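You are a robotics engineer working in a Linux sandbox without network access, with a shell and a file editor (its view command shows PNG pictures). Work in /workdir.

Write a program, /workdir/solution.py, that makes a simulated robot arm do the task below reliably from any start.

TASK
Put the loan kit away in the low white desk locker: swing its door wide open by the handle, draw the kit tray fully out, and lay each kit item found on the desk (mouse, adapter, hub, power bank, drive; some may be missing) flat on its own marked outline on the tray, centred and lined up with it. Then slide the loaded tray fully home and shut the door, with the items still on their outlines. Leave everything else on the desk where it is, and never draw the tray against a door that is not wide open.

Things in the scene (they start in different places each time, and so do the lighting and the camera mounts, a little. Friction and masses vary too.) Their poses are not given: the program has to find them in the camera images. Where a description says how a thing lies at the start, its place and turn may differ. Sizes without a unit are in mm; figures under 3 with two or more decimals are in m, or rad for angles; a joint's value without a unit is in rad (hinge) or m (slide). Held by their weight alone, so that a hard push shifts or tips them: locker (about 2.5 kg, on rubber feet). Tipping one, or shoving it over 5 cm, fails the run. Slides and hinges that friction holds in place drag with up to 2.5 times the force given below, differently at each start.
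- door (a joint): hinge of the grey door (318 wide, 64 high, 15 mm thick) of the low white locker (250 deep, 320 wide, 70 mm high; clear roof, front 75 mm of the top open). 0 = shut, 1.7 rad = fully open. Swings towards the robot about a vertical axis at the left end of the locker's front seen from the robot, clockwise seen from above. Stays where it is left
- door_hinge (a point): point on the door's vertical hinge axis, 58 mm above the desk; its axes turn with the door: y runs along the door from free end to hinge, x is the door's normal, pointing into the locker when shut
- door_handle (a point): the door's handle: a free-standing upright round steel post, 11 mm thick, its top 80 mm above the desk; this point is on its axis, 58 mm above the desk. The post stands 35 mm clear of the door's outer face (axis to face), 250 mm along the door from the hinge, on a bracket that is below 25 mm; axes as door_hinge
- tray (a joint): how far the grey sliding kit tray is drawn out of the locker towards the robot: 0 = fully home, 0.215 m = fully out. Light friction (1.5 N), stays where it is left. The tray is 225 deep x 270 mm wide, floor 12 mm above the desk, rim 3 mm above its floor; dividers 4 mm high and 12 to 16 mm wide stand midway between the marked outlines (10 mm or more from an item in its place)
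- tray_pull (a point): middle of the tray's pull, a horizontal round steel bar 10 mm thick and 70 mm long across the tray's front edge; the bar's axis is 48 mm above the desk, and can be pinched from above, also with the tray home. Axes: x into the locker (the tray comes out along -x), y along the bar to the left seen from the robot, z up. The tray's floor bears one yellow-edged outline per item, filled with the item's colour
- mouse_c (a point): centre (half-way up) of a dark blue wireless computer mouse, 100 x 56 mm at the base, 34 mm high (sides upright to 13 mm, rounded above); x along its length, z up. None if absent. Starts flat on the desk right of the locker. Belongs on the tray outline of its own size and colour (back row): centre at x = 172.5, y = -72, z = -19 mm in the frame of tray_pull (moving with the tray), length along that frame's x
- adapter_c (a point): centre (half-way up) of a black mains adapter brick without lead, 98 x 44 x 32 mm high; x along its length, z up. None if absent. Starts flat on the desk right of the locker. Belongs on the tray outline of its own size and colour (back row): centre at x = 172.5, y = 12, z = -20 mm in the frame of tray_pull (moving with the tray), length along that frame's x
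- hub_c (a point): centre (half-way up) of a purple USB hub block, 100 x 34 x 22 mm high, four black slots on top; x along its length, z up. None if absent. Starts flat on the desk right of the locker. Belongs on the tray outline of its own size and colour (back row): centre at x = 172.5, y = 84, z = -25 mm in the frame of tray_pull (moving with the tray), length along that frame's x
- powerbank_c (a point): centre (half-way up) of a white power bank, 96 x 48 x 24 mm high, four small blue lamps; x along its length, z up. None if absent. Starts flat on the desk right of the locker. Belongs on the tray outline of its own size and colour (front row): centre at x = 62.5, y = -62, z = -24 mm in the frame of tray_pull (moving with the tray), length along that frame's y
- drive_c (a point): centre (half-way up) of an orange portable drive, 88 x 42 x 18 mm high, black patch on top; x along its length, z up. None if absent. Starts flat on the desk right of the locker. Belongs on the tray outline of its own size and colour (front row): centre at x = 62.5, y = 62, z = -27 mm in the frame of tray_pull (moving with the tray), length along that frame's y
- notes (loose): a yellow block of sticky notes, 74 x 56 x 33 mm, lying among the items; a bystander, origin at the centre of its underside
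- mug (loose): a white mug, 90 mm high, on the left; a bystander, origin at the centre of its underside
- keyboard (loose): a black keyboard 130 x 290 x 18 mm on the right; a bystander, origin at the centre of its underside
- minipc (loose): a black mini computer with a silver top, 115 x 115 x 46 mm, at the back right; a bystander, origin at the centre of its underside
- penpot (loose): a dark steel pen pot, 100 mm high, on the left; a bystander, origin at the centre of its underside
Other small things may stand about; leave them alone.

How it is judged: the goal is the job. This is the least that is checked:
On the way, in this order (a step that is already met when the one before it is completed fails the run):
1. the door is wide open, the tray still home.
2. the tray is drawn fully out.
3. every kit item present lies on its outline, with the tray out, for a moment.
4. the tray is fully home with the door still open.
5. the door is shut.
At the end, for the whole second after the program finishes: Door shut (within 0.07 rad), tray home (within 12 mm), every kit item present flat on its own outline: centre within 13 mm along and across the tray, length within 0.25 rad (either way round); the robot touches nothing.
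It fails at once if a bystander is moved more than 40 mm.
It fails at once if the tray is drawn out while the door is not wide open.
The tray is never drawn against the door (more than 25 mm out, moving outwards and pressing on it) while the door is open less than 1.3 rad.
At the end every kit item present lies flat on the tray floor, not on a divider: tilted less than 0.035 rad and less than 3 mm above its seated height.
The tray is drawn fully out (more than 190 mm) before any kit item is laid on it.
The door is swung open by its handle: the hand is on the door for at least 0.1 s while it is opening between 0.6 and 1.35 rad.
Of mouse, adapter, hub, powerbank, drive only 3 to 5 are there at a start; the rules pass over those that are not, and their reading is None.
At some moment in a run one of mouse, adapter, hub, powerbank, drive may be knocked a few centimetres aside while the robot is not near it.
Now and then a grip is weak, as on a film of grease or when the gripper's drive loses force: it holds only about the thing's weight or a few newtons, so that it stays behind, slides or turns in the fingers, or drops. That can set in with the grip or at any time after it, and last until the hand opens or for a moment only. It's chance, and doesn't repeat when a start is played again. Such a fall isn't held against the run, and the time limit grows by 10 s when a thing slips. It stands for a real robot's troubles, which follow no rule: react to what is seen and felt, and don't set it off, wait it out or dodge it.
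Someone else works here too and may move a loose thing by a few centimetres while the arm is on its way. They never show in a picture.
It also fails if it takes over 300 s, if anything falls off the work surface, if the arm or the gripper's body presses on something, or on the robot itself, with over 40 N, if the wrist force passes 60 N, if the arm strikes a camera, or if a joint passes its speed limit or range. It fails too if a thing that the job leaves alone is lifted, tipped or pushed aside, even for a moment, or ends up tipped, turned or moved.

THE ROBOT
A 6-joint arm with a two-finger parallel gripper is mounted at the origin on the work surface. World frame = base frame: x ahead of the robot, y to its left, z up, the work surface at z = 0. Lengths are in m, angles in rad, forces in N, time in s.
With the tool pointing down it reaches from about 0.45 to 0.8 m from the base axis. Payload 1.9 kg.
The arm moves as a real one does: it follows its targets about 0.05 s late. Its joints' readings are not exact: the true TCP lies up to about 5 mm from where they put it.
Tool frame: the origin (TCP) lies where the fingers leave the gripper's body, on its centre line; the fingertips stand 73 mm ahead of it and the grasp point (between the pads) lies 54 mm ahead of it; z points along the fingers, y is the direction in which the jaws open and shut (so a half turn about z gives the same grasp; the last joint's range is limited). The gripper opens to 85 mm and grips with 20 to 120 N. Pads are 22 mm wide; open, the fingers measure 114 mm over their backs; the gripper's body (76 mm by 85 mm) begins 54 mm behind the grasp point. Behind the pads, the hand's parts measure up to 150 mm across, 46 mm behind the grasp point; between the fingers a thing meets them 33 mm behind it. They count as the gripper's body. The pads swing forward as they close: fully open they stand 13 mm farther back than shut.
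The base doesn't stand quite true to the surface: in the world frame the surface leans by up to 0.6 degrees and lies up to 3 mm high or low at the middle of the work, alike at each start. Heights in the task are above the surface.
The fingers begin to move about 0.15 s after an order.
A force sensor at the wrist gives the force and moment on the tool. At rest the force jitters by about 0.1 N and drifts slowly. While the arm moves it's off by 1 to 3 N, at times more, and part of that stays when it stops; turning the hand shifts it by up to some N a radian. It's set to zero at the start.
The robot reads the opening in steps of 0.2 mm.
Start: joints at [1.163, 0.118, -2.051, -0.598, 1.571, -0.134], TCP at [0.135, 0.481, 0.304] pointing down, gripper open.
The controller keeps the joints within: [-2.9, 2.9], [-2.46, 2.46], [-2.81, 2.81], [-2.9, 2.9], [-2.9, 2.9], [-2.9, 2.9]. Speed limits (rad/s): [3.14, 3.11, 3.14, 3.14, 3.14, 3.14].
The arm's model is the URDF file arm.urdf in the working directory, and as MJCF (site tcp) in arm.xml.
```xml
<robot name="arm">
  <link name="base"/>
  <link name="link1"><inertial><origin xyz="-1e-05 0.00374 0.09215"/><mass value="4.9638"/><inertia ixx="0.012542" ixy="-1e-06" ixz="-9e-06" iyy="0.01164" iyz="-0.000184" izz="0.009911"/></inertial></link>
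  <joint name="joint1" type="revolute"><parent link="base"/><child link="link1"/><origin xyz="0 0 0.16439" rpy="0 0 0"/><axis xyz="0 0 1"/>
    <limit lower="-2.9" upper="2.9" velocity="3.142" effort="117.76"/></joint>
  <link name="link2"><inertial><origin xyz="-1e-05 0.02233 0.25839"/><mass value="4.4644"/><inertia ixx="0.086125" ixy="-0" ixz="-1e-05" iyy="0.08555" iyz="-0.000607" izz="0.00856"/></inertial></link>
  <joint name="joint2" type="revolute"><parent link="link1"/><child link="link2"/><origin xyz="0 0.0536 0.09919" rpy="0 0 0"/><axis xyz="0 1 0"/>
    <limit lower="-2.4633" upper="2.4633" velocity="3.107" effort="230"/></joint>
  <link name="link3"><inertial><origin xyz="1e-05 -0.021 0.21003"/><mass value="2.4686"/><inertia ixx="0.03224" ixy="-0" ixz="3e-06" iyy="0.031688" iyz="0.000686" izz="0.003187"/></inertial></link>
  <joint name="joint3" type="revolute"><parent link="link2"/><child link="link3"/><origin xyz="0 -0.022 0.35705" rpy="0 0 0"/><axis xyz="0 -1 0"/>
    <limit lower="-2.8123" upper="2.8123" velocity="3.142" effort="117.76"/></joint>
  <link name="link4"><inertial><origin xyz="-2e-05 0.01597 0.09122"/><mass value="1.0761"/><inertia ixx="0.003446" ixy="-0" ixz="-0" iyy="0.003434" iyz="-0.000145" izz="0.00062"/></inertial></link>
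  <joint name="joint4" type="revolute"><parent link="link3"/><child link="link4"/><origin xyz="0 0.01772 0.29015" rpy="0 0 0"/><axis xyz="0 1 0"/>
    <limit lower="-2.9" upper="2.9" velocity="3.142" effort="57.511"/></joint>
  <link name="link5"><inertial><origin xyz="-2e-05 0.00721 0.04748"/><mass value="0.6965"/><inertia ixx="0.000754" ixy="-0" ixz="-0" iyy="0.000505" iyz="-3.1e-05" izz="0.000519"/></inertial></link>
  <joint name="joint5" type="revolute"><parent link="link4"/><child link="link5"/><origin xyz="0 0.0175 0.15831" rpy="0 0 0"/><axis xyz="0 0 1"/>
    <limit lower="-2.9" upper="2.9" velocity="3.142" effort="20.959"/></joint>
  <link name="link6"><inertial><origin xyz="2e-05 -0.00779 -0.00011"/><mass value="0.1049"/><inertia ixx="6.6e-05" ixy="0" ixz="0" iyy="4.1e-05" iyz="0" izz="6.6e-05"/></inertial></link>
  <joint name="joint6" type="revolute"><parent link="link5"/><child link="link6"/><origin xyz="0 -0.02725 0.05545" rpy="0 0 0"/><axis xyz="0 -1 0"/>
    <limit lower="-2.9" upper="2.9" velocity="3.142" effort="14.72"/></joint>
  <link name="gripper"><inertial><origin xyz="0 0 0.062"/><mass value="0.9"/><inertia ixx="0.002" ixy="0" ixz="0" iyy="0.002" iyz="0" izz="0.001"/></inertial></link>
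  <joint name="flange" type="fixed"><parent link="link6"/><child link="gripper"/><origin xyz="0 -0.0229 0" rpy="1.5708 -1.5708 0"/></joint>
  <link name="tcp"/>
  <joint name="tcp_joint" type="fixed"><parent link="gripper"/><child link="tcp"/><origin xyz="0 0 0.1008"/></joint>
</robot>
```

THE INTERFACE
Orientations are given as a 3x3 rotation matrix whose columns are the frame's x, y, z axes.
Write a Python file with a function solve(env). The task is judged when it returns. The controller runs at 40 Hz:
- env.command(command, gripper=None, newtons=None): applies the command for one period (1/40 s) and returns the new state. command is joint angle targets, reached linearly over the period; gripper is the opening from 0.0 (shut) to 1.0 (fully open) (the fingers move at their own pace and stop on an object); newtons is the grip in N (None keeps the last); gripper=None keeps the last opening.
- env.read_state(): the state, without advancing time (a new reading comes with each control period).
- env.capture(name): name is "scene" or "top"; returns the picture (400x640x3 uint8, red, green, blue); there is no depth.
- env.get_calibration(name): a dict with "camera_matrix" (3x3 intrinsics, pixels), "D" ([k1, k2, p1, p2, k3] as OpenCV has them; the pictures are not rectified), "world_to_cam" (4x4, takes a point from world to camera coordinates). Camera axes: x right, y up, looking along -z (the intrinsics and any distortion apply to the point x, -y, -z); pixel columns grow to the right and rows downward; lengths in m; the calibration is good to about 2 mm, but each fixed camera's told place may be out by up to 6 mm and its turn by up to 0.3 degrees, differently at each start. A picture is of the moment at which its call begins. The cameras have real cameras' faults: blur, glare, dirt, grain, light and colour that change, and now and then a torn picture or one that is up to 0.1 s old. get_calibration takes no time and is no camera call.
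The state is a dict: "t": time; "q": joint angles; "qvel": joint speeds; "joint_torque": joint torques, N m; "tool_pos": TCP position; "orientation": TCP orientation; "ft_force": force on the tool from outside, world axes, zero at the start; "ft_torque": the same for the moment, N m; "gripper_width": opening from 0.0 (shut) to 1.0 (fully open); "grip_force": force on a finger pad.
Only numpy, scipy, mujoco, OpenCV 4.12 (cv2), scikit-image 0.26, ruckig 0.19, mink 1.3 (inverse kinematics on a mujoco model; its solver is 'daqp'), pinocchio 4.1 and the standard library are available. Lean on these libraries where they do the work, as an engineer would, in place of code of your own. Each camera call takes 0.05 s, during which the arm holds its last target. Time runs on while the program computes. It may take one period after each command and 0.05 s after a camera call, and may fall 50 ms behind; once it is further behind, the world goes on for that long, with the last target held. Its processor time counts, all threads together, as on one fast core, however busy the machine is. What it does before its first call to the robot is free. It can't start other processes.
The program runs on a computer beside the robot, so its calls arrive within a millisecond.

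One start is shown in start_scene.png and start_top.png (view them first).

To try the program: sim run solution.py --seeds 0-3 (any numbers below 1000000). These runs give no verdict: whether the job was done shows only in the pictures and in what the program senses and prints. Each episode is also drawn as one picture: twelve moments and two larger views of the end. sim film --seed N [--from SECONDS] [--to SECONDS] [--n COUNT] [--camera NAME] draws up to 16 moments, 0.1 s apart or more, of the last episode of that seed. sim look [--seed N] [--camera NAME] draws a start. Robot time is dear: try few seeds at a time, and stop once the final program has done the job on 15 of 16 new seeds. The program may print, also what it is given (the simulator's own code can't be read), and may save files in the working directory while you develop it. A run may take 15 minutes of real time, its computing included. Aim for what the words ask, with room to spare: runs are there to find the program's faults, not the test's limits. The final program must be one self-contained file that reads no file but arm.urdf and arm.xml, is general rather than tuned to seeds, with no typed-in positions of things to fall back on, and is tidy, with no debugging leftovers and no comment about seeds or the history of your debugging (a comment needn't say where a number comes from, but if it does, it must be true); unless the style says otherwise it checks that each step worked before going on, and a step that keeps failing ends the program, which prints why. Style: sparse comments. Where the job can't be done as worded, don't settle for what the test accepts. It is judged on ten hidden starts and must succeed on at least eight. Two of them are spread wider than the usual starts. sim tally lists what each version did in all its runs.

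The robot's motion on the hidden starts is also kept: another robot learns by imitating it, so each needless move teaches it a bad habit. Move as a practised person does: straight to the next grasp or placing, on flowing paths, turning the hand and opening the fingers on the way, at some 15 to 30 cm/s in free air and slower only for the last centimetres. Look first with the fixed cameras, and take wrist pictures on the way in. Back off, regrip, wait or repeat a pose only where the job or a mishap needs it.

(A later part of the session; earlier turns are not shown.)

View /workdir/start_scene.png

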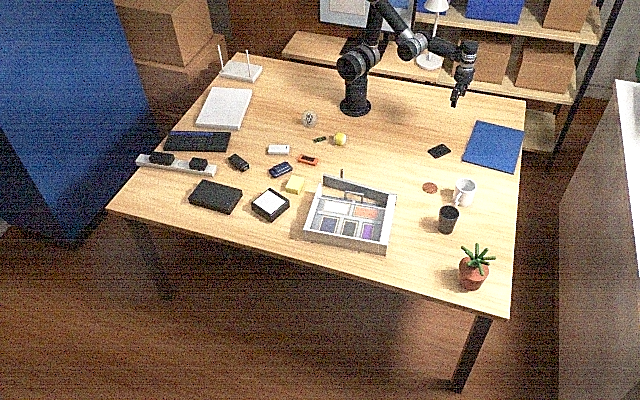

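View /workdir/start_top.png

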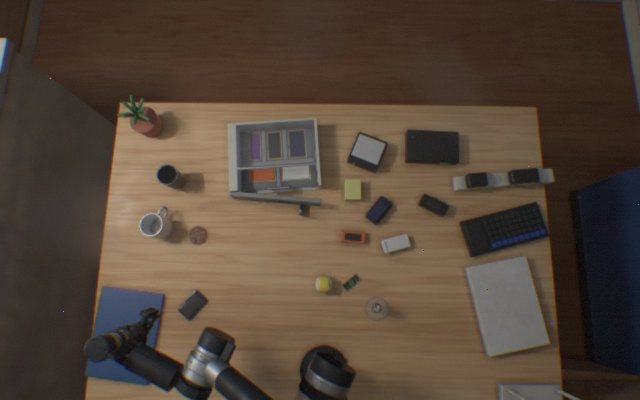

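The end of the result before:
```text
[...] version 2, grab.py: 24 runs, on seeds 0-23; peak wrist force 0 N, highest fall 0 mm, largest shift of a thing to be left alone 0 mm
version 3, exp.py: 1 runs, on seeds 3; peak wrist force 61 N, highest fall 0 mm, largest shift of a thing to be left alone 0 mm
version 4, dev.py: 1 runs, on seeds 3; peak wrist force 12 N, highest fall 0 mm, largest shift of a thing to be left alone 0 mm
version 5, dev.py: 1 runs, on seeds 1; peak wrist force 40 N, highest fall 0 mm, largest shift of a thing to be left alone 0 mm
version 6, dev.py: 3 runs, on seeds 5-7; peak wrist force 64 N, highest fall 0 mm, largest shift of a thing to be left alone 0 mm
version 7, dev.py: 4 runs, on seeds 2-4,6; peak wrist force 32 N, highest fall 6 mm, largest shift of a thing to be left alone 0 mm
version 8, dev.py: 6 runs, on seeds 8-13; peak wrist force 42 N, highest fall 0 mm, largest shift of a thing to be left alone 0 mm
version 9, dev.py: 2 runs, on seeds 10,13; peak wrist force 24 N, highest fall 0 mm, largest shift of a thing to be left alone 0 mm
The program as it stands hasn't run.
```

```bash
cd /workdir && sed -n '299,320p;800,862p' solution.py; cat t8.py; cat data/r10.txt
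```

```bash
cd /workdir && for s in 2 3 4 6 8 9 10 11 12 13; do echo == $s; grep -E "track|guide" data/r$s.txt | cut -c1-110; done
```

```text
    def likeness(self, name, points):
        colours, tint = self.sample(self.image, points) * np.float32([1, 1, 2]), np.multiply(KIT[name].tint, [1, 1, 2])
        along = colours @ np.float32(tint / np.linalg.norm(tint))
        agreement = along / (np.linalg.norm(colours, axis=-1) + 1e-3)
        likeness = np.clip((agreement - 0.75) / 0.2, 0, 1) * np.clip(along / np.linalg.norm(tint) / 0.8, 0, 1)
        return np.float32(likeness * self.sample(self.clear, points))


def silhouette(solid, lean, cell, border):
    """The cells of the plane z = 0 that a solid hides, seen along rays that run `lean` aside per unit of height."""
    corners = ((solid[:, :2] + solid[:, 2:] * lean) / cell + border)[:, ::-1] * 3 + 1
    mask = np.zeros((3 * (2 * border + 1),) * 2, np.uint8)
    cv2.fillConvexPoly(mask, cv2.convexHull(corners.round().astype(np.int32)), 255)
    return cv2.resize(mask, None, fx=1 / 3, fy=1 / 3, interpolation=cv2.INTER_AREA) / np.float32(255)


@lru_cache(maxsize=None)
def stencils(camera, name):
    """Matched filters for an item's silhouette at every turn, on a plane FLOOR_Z above its base."""
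    axis, result = camera.transform[2, :3], []
    for turn in TURNS:
        masks = [silhouette(solid, -axis[:2] / axis[2], CELL, STENCIL)
    x, y, z = obstacles.T
    for lift in (0.005,) if name == "mouse" else (0.007, kind.height - 0.008):
        room = np.abs(y) - kind.width / 2 - finger_thickness(z - lift)
        for along in np.linspace(-0.02, 0.02, 5) * (1 if lift < 0.011 else 0.4):
            in_line = (z > lift - 0.002) & (np.abs(x - along) < np.where(z - lift > 0.033, 0.024, 0.016))
            left, right = (room[in_line & (side * y > kind.width / 2 - 0.004)].min(initial=0.024) for side in (1, -1))
            tightest = min(left, right)
            penalty = np.interp(tightest, (-0.03, 0.0049, 0.005, 0.016), (20, 10, 4, 0)) + 40 * abs(along) + 60 * lift
            left, right = max(left / 2, 0.003), max(right / 2, 0.003)
            options.append(Grasp(penalty, along, (left - right) / 2, lift, kind.width + left + right))
    return min(options)


class Job:
    def __init__(self, env):
        self.env, self.arm = env, Arm(env)
        self.cameras = {"top": Camera(env.get_calibration("top"), blur=1.5, weight=1.0),
                        "scene": Camera(env.get_calibration("scene"), blur=1.2, weight=0.6)}
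        self.views = self.look(shots=3)
        self.scene = Scene(self.views)
        self.laid, self.tries = set(), dict.fromkeys(KIT, 0)

    def run(self):
        for _ in range(3):
            self.slide_tray(TRAY_OUT)
            self.load_tray()
            self.slide_tray(0.0)
            if self.swing_door(0.0) and self.check_tray(self.views):
                self.arm.rise(0.13)
                print("Put away:", ", ".join(self.scene.items))
                return
        raise Failure("the items do not stay on their outlines")

    def look(self, names=("top", "scene"), shots=1):
        views = []
        for name in names:
            a, *more = [self.env.capture(name) for _ in range(shots)]
            picture = np.clip(a, np.minimum(*more), np.maximum(*more)) if more else a  # median of three
            views.append(View(self.cameras[name], picture, self.arm.spheres()))
        return views

    def survey(self):
        views = self.look()
        self.scene.track(views)
        self.scene.keep_blank(views)
        return views

    def let_go(self, opening):
        """Orders the fingers open and takes pictures while they move."""
        self.arm.grip(opening)
        self.arm.step()
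        self.views = self.look()

    def await_fingers(self):
        self.arm.settle(lambda: self.arm.width > self.arm.opening - 0.005)

    def align(self, seen):
        """Corrects the cameras along the jaws, which hold centred the thing that is seen at `seen`."""
        jaw = rot(self.arm.pose[3])[:, 1]
        miss = (self.arm.pose[:2] - seen[:2]) @ jaw
        if abs(miss) < 0.016:
            self.scene.shift(self.cameras.values(), miss * jaw)

from solution import *
import solution as M,pickle,sys,time,re,os
def mk(R,e):
    c=Camera(R['cal'][e['n']],*{'top':(1.5,1),'scene':(1.2,.6)}[e['n']]);c.shift=e['shift'];return View(c,e['im'],e['sp'])
def cases(s):
    R=pickle.load(open(f'data/r{s}.pkl','rb'));I=R['I'];first=[e for e in I if e['sc']][:2]
    for e in I[:6]: e['sc']=first[0]['sc'];e['shift']=first[e['n']=='scene']['shift']
    def at(es,**k):
        S=Scene.__new__(Scene);S.__dict__.update(es[0]['sc']);S.items=dict(S.items);v=[mk(R,e) for e in es];S.track(v,**k);return v,S
    P=[(a,b) for z,a,b in zip(I,I[1:],I[2:]) if a['n']=='top' and b['n']=='scene' and z['n']=='scene']
    picks=[p for p in P if p[0]['tag'].endswith(('pick','pick/check_tray'))]
    E={}
    for k,es in((False,(I[0],I[3])),(True,picks[0])): v,S=at(es);E[k]=(v,S.tray)
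    late=[p for p in P if p[0]['t']>picks[0][0]['t']]
    for es in picks[1:]+[p for p in late if p[0]['tag'] in('/slide_tray','/slide_tray/check_tray')][:1]+[p for p in late if p[0]['tag']=='/swing_door']:
        v,S=at(es,**({'doors':[0]} if es is late[-1] else {}));S.empty=E
        yield es[0]['t'],v,S,es
if __name__=='__main__':
  for s in sys.argv[1:]:
    for t,v,S,_ in cases(s):
        o=[]
        for n in KIT:
            on=n in S.items and S.support(S.items[n])>0
            if on: S.items[n]=S.slot(n)
            p=S.on_tray(v,n,S.slot(n),.045)
            o.append(f"{n[0]}{'+' if on else '_'}{S.dbg:.0f}"+('' if p is None else str((relative(S.slot(n),p)*1000).round().astype(int).tolist())))
        print(s,'%.1f'%t,'HOME' if S.out<.1 else '',*o)
0.74  track [657, 96, 67] out 0.9 door 0.093
0.97  discover {'mouse': [428, -339, 1457], 'powerbank': [398, -191, 2910], 'drive': [602, -202, 152]}
4.21 /slide_tray/swing_door travel done [583, 15, 50, -26] dz 0.0 w 44.9
4.53 /slide_tray/swing_door pinch w 9.9
4.72 /slide_tray/swing_door track [658, 97, 67] out 1.1 door 0.098
4.72 /slide_tray/swing_door shift [-0.  -0.7]
7.62 /slide_tray/swing_door guide 391.0/391.0 True off [-6, -3, -1, 5]
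7.85 /slide_tray/swing_door track [654, 94, 77] out -3.0 door 1.657
7.85 /slide_tray/swing_door shift [-0.9 -0. ]
10.28 /slide_tray travel done [654, 94, 36, -1494] dz 0.0 w 44.1
10.58 /slide_tray pinch w 8.7
12.56 /slide_tray guide 213.0/215.0 True off [0, -1, -2, 0]
12.78 /slide_tray track [655, 95, 69] out 211.4 door 1.641
12.78 /slide_tray shift [-2.4 -0.2]
12.82  near mouse 2 [(0.85, 0.77)] [425, -340, 1467]
12.82  near powerbank 2 [(0.86, 0.82)] [395, -192, 2904]
12.82  near drive 2 [(0.81, 0.78)] [598, -203, 158]
12.89 /pick near drive 1 [(0.6, 0.44)] [602, -205, 172]
14.39 /pick/travel near drive 1 [(0.5, 0.24), (0.36, 0.13)] [622, -201, 2003]
14.49 /pick travel trouble [592, -191, 85, -2923] dz 78.0 w 66.0
14.59  pick drive [[420, 0, 0, 7, 66]] False w 66.0
14.59  near mouse 2 [(0.76, 0.66)] [425, -339, 1468]
14.59  near powerbank 2 [(0.55, 0.48)] [401, -189, -53]
14.66  near drive 2 [(0.37, 0.19)] None
14.71 /pick near drive 1 [(0.49, 0.24), (0.36, 0.14)] None
15.78 /pick/travel near drive 1 [(0.57, 0.41)] [603, -205, 3330]
15.88 /pick travel trouble [615, -198, 85, -1371] dz 78.0 w 65.2
15.98  pick drive [[420, 0, 0, 7, 65]] False w 65.2
15.98  near mouse 2 [(0.63, 0.53)] [425, -338, 1508]
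15.98  near powerbank 2 [(0.66, 0.58)] [393, -195, 2889]
16.05  near drive 2 [(0.44, 0.28)] None
16.10 /pick near drive 1 [(0.58, 0.39), (0.41, 0.22)] [603, -204, 3331]
17.07 /pick/travel near drive 1 [(0.52, 0.38)] [603, -205, 188]
18.02 /pick travel done [603, -205, 7, 188] dz 0.0 w 66.0
18.18 /pick track [652, 95, 70] out 211.5 door 1.644
18.23  pick drive [[420, 0, 0, 7, 66]] True w 41.2
20.76 /place travel contact [499, 146, 18, 1641] dz 1.5 w 41.2
20.98  place drive [[420, 0, 0, 7, 66]] None w 50.5
20.98  near mouse 2 [(0.88, 0.8)] [425, -339, 1464]
20.98  near powerbank 2 [(0.85, 0.83)] [440, -201, 2905]
21.04 /pick near mouse 1 [(0.7, 0.46)] [426, -339, 1488]
23.19 /pick/travel near mouse 1 [(0.62, 0.37)] [426, -340, 1487]
24.04 /pick travel done [425, -339, 5, 1464] dz 0.0 w 78.5
24.21 /pick track [653, 95, 70] out 212.3 door 1.644
24.21 /pick/check_tray near drive 2 0 slot[1, 0, 15]
24.26  pick mouse [[300, 0, 1, 5, 78]] True w 55.1
26.93 /place travel contact [616, 20, 16, 70] dz 1.7 w 55.1
27.16  place mouse [[300, 0, 1, 5, 78]] None w 64.4
27.16  near powerbank 2 [(0.92, 0.89)] [440, -200, 2901]
27.16 /pick near powerbank 1 [(0.85, 0.77)] [438, -204, 2872]
28.61 /pick/travel near powerbank 1 [(0.87, 0.8)] [438, -204, 2881]
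29.46 /pick travel done [440, -200, 7, -240] dz 0.0 w 72.0
29.62 /pick track [653, 94, 71] out 212.1 door 1.646
29.62 /pick/check_tray near drive 2 0 slot[2, -1, 17]
29.68 /pick/check_tray near mouse 2 0 slot[0, -2, 33]
29.71  pick powerbank [[420, 0, 0, 7, 72]] True w 47.2
31.96 /place travel contact [508, 22, 17, -1499] dz 0.9 w 47.2
32.18  place powerbank [[420, 0, 0, 7, 72]] None w 56.7
32.33  discover {'mouse': [619, 18, 104], 'powerbank': [508, 22, 1642], 'drive': [500, 148, 1659]}
33.71 /slide_tray travel done [441, 79, 36, -1499] dz 0.0 w 30.0
33.81 /slide_tray/check_tray near drive 2 0 slot[1, 0, -12]
33.87 /slide_tray/check_tray near mouse 2 0 slot[0, -2, 29]
33.87 /slide_tray/check_tray near powerbank 2 0 slot[0, -1, 42]
33.94 /slide_tray pinch w 8.7
35.97 /slide_tray guide 213.1/215.1 True off [0, 4, -1, 0]
36.19 /slide_tray track [652, 93, 80] out 6.7 door 1.655
38.44 /swing_door travel done [375, 304, 50, -1575] dz 0.0 w 44.9
38.79 /swing_door pinch w 9.9
38.99 /swing_door track [653, 93, 86] out 8.6 door 1.665
38.99 /swing_door/check_tray near drive 2 0 slot[3, -13, 28]
39.29 /swing_door/check_tray near drive 2 0 slot[3, -13, 22]
39.36 /swing_door/check_tray near mouse 2 0 slot[9, -4, -4]
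39.36 /swing_door/check_tray near powerbank 2 0 slot[-1, -7, 126]
41.81 /slide_tray travel done [642, 92, 36, -1485] dz 0.0 w 30.0
42.06 /slide_tray pinch w 8.7
43.78 /slide_tray guide 201.0/206.4 True off [0, -2, -2, 0]
44.02 /slide_tray track [653, 94, 76] out 214.9 door 1.647
44.02 /slide_tray shift [2.  0.2]
45.55 /pick travel done [511, 148, 19, -1474] dz 0.0 w 66.0
45.76 /pick track [653, 94, 77] out 213.8 door 1.646
45.78  pick drive [[420, 0, 0, 7, 66]] True w 40.6
46.01 /place travel trouble [511, 148, 23, -1474] dz 6.6 w 8.7
47.91 /place/find_again travel done [493, -84, 140, -1924] dz 0.0 w 54.0
48.38 /place/find_again anywhere drive 2 0 slot[1, 4, 27]
48.38 /place find_again drive [] None w 54.0
48.38  place drive [[420, 0, 0, 7, 66]] None w 54.0
50.11 /pick travel done [494, 144, 19, -1467] dz 0.0 w 66.0
50.28 /pick track [654, 94, 76] out 213.0 door 1.647
50.33  pick drive [[420, 0, 0, 7, 66]] True w 41.8
51.56 /place travel done [499, 144, 16, -1495] dz 0.0 w 41.2
51.78  place drive [[420, 0, 0, 7, 66]] None w 50.7
51.92  discover {'mouse': [628, 16, 71], 'powerbank': [515, 20, -1369], 'drive': [499, 144, 1646]}
53.33 /slide_tray travel done [441, 78, 36, -1495] dz 0.0 w 30.0
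53.42 /slide_tray/check_tray near drive 2 0 slot[1, -2, -2]
53.48 /slide_tray/check_tray near mouse 2 0 slot[0, -2, 38]
53.48 /slide_tray/check_tray near powerbank 2 0 slot[-1, -1, 35]
53.56 /slide_tray pinch w 8.7
55.48 /slide_tray guide 213.4/216.0 True off [0, 2, -1, 0]
55.71 /slide_tray track [652, 93, 84] out -2.5 door 1.660
57.96 /swing_door travel done [374, 304, 50, -1577] dz 0.0 w 44.9
58.31 /swing_door pinch w 9.9
58.51 /swing_door track [650, 93, 84] out -3.6 door 1.660
58.51 /swing_door/check_tray near drive 2 0 slot[3, -6, 10]
58.56 /swing_door/check_tray near mouse 2 0 slot[1, -2, 17]
58.56 /swing_door/check_tray near powerbank 2 0 slot[-1, -1, 40]
61.63 /swing_door guide 421.1/423.1 True off [4, 3, -1, 0]
61.87 /swing_door track [652, 93, 81] out 0.2 door -0.001
61.89 /check_tray near drive 2 0 slot[3, -7, 9]
61.89 /check_tray near mouse 2 0 slot[3, -2, 22]
61.96 /check_tray near powerbank 2 0 slot[-1, -3, -8]
62.66  travel done [604, 10, 130, 84] dz 0.0 w 27.9
```

```text
== 2
0.78  track [557, 176, 67] out 1.5 door 0.114
4.17 /swing_door track [558, 178, 59] out 2.0 door 0.117
7.04 /swing_door guide 386.2/386.2 True off [-9, -6, 0, 12]
7.29 /swing_door track [557, 174, 64] out 1.1 door 1.648
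11.84 /slide_tray guide 214.9/214.9 True off [0, -2, 0, 0]
12.07 /slide_tray track [560, 175, 58] out 212.1 door 1.633
15.39 /pick track [552, 175, 59] out 212.4 door 1.636
21.86 /pick track [552, 174, 60] out 212.4 door 1.636
27.83 /pick track [552, 174, 62] out 212.2 door 1.639
33.98 /pick track [552, 174, 61] out 212.4 door 1.639
40.98 /slide_tray guide 214.6/218.4 True off [0, 3, 0, 0]
41.21 /slide_tray track [552, 173, 69] out 0.6 door 1.650
47.76 /swing_door guide 419.4/421.4 True off [2, 2, -1, 0]
48.00 /swing_door track [551, 174, 68] out -3.9 door -0.002
== 3
0.79  track [523, 118, 127] out -0.4 door 0.005
4.38 /swing_door track [523, 116, 134] out -0.5 door 0.009
7.38 /swing_door guide 413.7/413.7 True off [-2, -1, -1, -2]
7.61 /swing_door track [522, 119, 136] out -0.5 door 1.630
12.13 /slide_tray guide 214.0/216.0 True off [0, -1, -1, 0]
12.36 /slide_tray track [523, 119, 135] out 212.2 door 1.634
14.88 /pick track [520, 119, 134] out 211.9 door 1.632
21.35 /pick track [521, 119, 135] out 211.3 door 1.634
27.93 /pick track [521, 119, 133] out 211.2 door 1.628
32.89 /pick track [521, 119, 133] out 211.5 door 1.629
39.25 /slide_tray guide 212.8/217.5 True off [0, 3, 1, 0]
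39.48 /slide_tray track [520, 119, 140] out -0.4 door 1.634
45.00 /swing_door guide 417.3/417.3 True off [-3, 1, 1, 0]
45.24 /swing_door track [520, 121, 131] out -1.2 door -0.008
== 4
0.77  track [616, 34, 58] out 1.4 door 0.118
4.61 /swing_door track [618, 33, 67] out 3.4 door 0.129
7.46 /swing_door guide 383.1/383.1 True off [0, 1, 0, 2]
7.69 /swing_door track [619, 33, 76] out 5.0 door 1.625
12.02 /slide_tray guide 206.5/211.0 True off [0, -1, -1, 0]
12.23 /slide_tray track [618, 34, 71] out 214.5 door 1.622
15.33 /pick track [622, 34, 71] out 214.5 door 1.620
21.86 /pick track [622, 34, 70] out 214.6 door 1.620
27.24 /pick track [622, 35, 71] out 214.7 door 1.620
32.05 /pick track [622, 35, 72] out 214.2 door 1.622
39.03 /pick track [623, 35, 72] out 214.6 door 1.621
44.54 /slide_tray guide 214.1/220.6 True off [0, 4, -2, 0]
44.77 /slide_tray track [624, 34, 80] out 6.5 door 1.630
51.07 /swing_door guide 411.7/416.2 True off [0, 3, -2, 0]
51.30 /swing_door track [625, 34, 73] out 3.2 door 0.032
== 6
0.71  track [623, 99, 103] out 0.1 door 0.181
4.42 /swing_door track [623, 97, 111] out 0.7 door 0.189
7.19 /swing_door guide 367.9/367.9 True off [-1, -1, 0, -1]
7.42 /swing_door track [623, 98, 122] out -1.7 door 1.657
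11.93 /slide_tray guide 214.0/216.0 True off [0, 0, -2, 0]
12.15 /slide_tray track [624, 99, 118] out 211.7 door 1.643
15.18 /pick track [623, 99, 117] out 212.4 door 1.643
21.34 /pick track [623, 99, 117] out 212.2 door 1.644
27.23 /pick track [622, 99, 118] out 212.0 door 1.646
40.87 /pick track [623, 99, 117] out 212.0 door 1.643
47.50 /slide_tray guide 214.8/218.0 True off [0, 3, -1, 0]
47.73 /slide_tray track [621, 97, 132] out -3.9 door 1.663
53.33 /swing_door guide 421.7/424.6 True off [2, 5, -2, 0]
53.56 /swing_door track [619, 99, 128] out -4.2 door -0.009
== 8
0.68  track [588, 107, 148] out 1.4 door 0.172
4.38 /slide_tray/swing_door track [589, 105, 154] out 2.2 door 0.181
7.18 /slide_tray/swing_door guide 369.9/369.9 True off [-7, -5, 0, -1]
7.42 /slide_tray/swing_door track [589, 109, 153] out 1.6 door 1.606
11.97 /slide_tray guide 215.4/215.4 True off [0, -2, 0, 0]
12.19 /slide_tray track [590, 110, 148] out 212.5 door 1.596
14.62 /pick track [586, 109, 147] out 214.0 door 1.597
21.32 /pick track [587, 109, 149] out 214.5 door 1.600
27.45 /pick track [587, 110, 145] out 214.7 door 1.593
32.25 /pick track [589, 109, 151] out 215.9 door 1.601
38.33 /slide_tray guide 213.8/219.0 True off [-1, 3, -1, 0]
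38.58 /slide_tray track [586, 108, 158] out -2.0 door 1.615
41.23 /swing_door track [584, 107, 153] out -3.2 door 1.603
44.16 /swing_door guide 407.9/411.5 True off [1, 4, -2, -4]
44.37 /swing_door track [585, 107, 152] out -1.2 door -0.004
== 9
0.74  track [537, 154, 106] out 2.5 door 0.187
4.16 /slide_tray/swing_door track [538, 156, 99] out 3.5 door 0.187
6.96 /slide_tray/swing_door guide 368.6/368.6 True off [-5, -3, 0, 1]
7.19 /slide_tray/swing_door track [536, 154, 99] out 0.9 door 1.615
11.67 /slide_tray guide 213.8/216.1 True off [0, -1, -1, 0]
11.88 /slide_tray track [539, 156, 96] out 212.1 door 1.609
14.97 /pick track [535, 155, 95] out 212.9 door 1.612
21.28 /pick track [535, 155, 97] out 212.3 door 1.613
27.56 /pick track [535, 155, 94] out 211.4 door 1.610
33.06 /pick track [535, 155, 96] out 211.1 door 1.614
38.44 /pick track [535, 154, 99] out 210.9 door 1.619
45.11 /slide_tray guide 210.5/214.9 True off [0, 2, 0, 0]
45.35 /slide_tray track [532, 153, 102] out -1.3 door 1.618
48.05 /swing_door track [533, 153, 99] out 1.9 door 1.610
52.90 /slide_tray guide 209.8/215.1 True off [0, 0, -1, 0]
53.13 /slide_tray track [534, 154, 102] out 215.7 door 1.613
54.84 /pick track [536, 155, 97] out 211.8 door 1.609
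59.96 /slide_tray guide 211.0/215.8 True off [0, 2, -1, 0]
60.20 /slide_tray track [535, 153, 105] out 0.2 door 1.619
62.88 /swing_door track [536, 154, 99] out -0.0 door 1.604
65.94 /swing_door guide 412.4/412.4 True off [-4, -1, -1, 0]
66.16 /swing_door track [536, 154, 98] out -4.8 door -0.006
== 10
0.74  track [657, 96, 67] out 0.9 door 0.093
4.72 /slide_tray/swing_door track [658, 97, 67] out 1.1 door 0.098
7.62 /slide_tray/swing_door guide 391.0/391.0 True off [-6, -3, -1, 5]
7.85 /slide_tray/swing_door track [654, 94, 77] out -3.0 door 1.657
12.56 /slide_tray guide 213.0/215.0 True off [0, -1, -2, 0]
12.78 /slide_tray track [655, 95, 69] out 211.4 door 1.641
18.18 /pick track [652, 95, 70] out 211.5 door 1.644
24.21 /pick track [653, 95, 70] out 212.3 door 1.644
29.62 /pick track [653, 94, 71] out 212.1 door 1.646
35.97 /slide_tray guide 213.1/215.1 True off [0, 4, -1, 0]
36.19 /slide_tray track [652, 93, 80] out 6.7 door 1.655
38.99 /swing_door track [653, 93, 86] out 8.6 door 1.665
43.78 /slide_tray guide 201.0/206.4 True off [0, -2, -2, 0]
44.02 /slide_tray track [653, 94, 76] out 214.9 door 1.647
45.76 /pick track [653, 94, 77] out 213.8 door 1.646
50.28 /pick track [654, 94, 76] out 213.0 door 1.647
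55.48 /slide_tray guide 213.4/216.0 True off [0, 2, -1, 0]
55.71 /slide_tray track [652, 93, 84] out -2.5 door 1.660
58.51 /swing_door track [650, 93, 84] out -3.6 door 1.660
61.63 /swing_door guide 421.1/423.1 True off [4, 3, -1, 0]
61.87 /swing_door track [652, 93, 81] out 0.2 door -0.001
== 11
0.75  track [615, 154, 151] out -1.1 door 0.030
4.46 /slide_tray/swing_door track [615, 152, 157] out -1.5 door 0.021
7.46 /slide_tray/swing_door guide 410.6/410.6 True off [5, 7, 0, -14]
7.68 /slide_tray/swing_door track [611, 153, 160] out -4.7 door 1.641
11.73 /slide_tray guide 207.1/217.0 True off [0, -1, 1, 0]
11.96 /slide_tray track [614, 154, 163] out 212.0 door 1.644
14.84 /pick track [621, 155, 163] out 212.0 door 1.645
21.88 /pick track [620, 155, 163] out 210.1 door 1.645
28.63 /pick track [619, 155, 163] out 209.0 door 1.646
34.38 /pick track [622, 155, 164] out 211.3 door 1.648
39.11 /pick track [620, 155, 165] out 209.4 door 1.649
45.44 /slide_tray guide 211.4/213.4 True off [0, 1, -1, 0]
45.67 /slide_tray track [619, 154, 164] out -0.5 door 1.646
48.51 /swing_door track [617, 154, 171] out -2.5 door 1.652
51.61 /swing_door guide 419.5/419.5 True off [0, 0, -1, -7]
51.84 /swing_door track [620, 155, 167] out 0.9 door 0.018
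== 12
0.75  track [543, 220, 73] out -0.6 door 0.046
4.15 /slide_tray/swing_door track [543, 220, 71] out -1.1 door 0.049
7.12 /slide_tray/swing_door guide 403.5/403.5 True off [-7, -5, -1, 4]
7.36 /slide_tray/swing_door track [541, 216, 80] out -3.2 door 1.668
11.86 /slide_tray guide 214.7/217.0 True off [0, -1, -1, 0]
12.07 /slide_tray track [545, 217, 74] out 210.9 door 1.661
15.53 /pick track [540, 217, 76] out 212.2 door 1.663
21.26 /pick track [540, 217, 74] out 213.1 door 1.661
26.40 /pick track [540, 216, 75] out 212.5 door 1.664
33.05 /slide_tray guide 214.2/216.5 True off [0, 4, 0, 0]
33.27 /slide_tray track [541, 215, 86] out 6.6 door 1.680
36.08 /swing_door track [540, 216, 81] out 1.7 door 1.670
39.11 /swing_door guide 425.9/428.0 True off [4, 1, -2, 4]
39.33 /swing_door track [538, 217, 76] out -2.2 door -0.011
== 13
0.76  track [609, 31, 93] out -0.9 door 0.006
4.47 /slide_tray/swing_door track [591, 5, 89] out -1.3 door -0.006
6.08 /slide_tray/swing_door track [592, 5, 90] out -0.3 door -0.005
9.11 /slide_tray/swing_door guide 415.9/415.9 True off [0, -1, -1, 1]
9.33 /slide_tray/swing_door track [589, 5, 85] out -2.8 door 1.623
13.97 /slide_tray guide 212.4/215.0 True off [0, -1, -1, 0]
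14.19 /slide_tray track [590, 6, 81] out 209.4 door 1.606
16.88 /pick track [586, 6, 79] out 210.0 door 1.614
22.41 /pick track [586, 6, 80] out 209.5 door 1.614
27.81 /pick track [585, 6, 78] out 208.6 door 1.609
33.39 /pick track [586, 5, 74] out 208.6 door 1.612
39.68 /slide_tray guide 211.6/211.6 True off [0, 3, 0, 0]
39.92 /slide_tray track [586, 4, 88] out -3.8 door 1.629
42.58 /swing_door track [584, 5, 85] out -4.2 door 1.627
45.71 /swing_door guide 415.2/415.2 True off [1, -2, -1, -5]
45.95 /swing_door track [587, 5, 84] out 0.1 door -0.004
```

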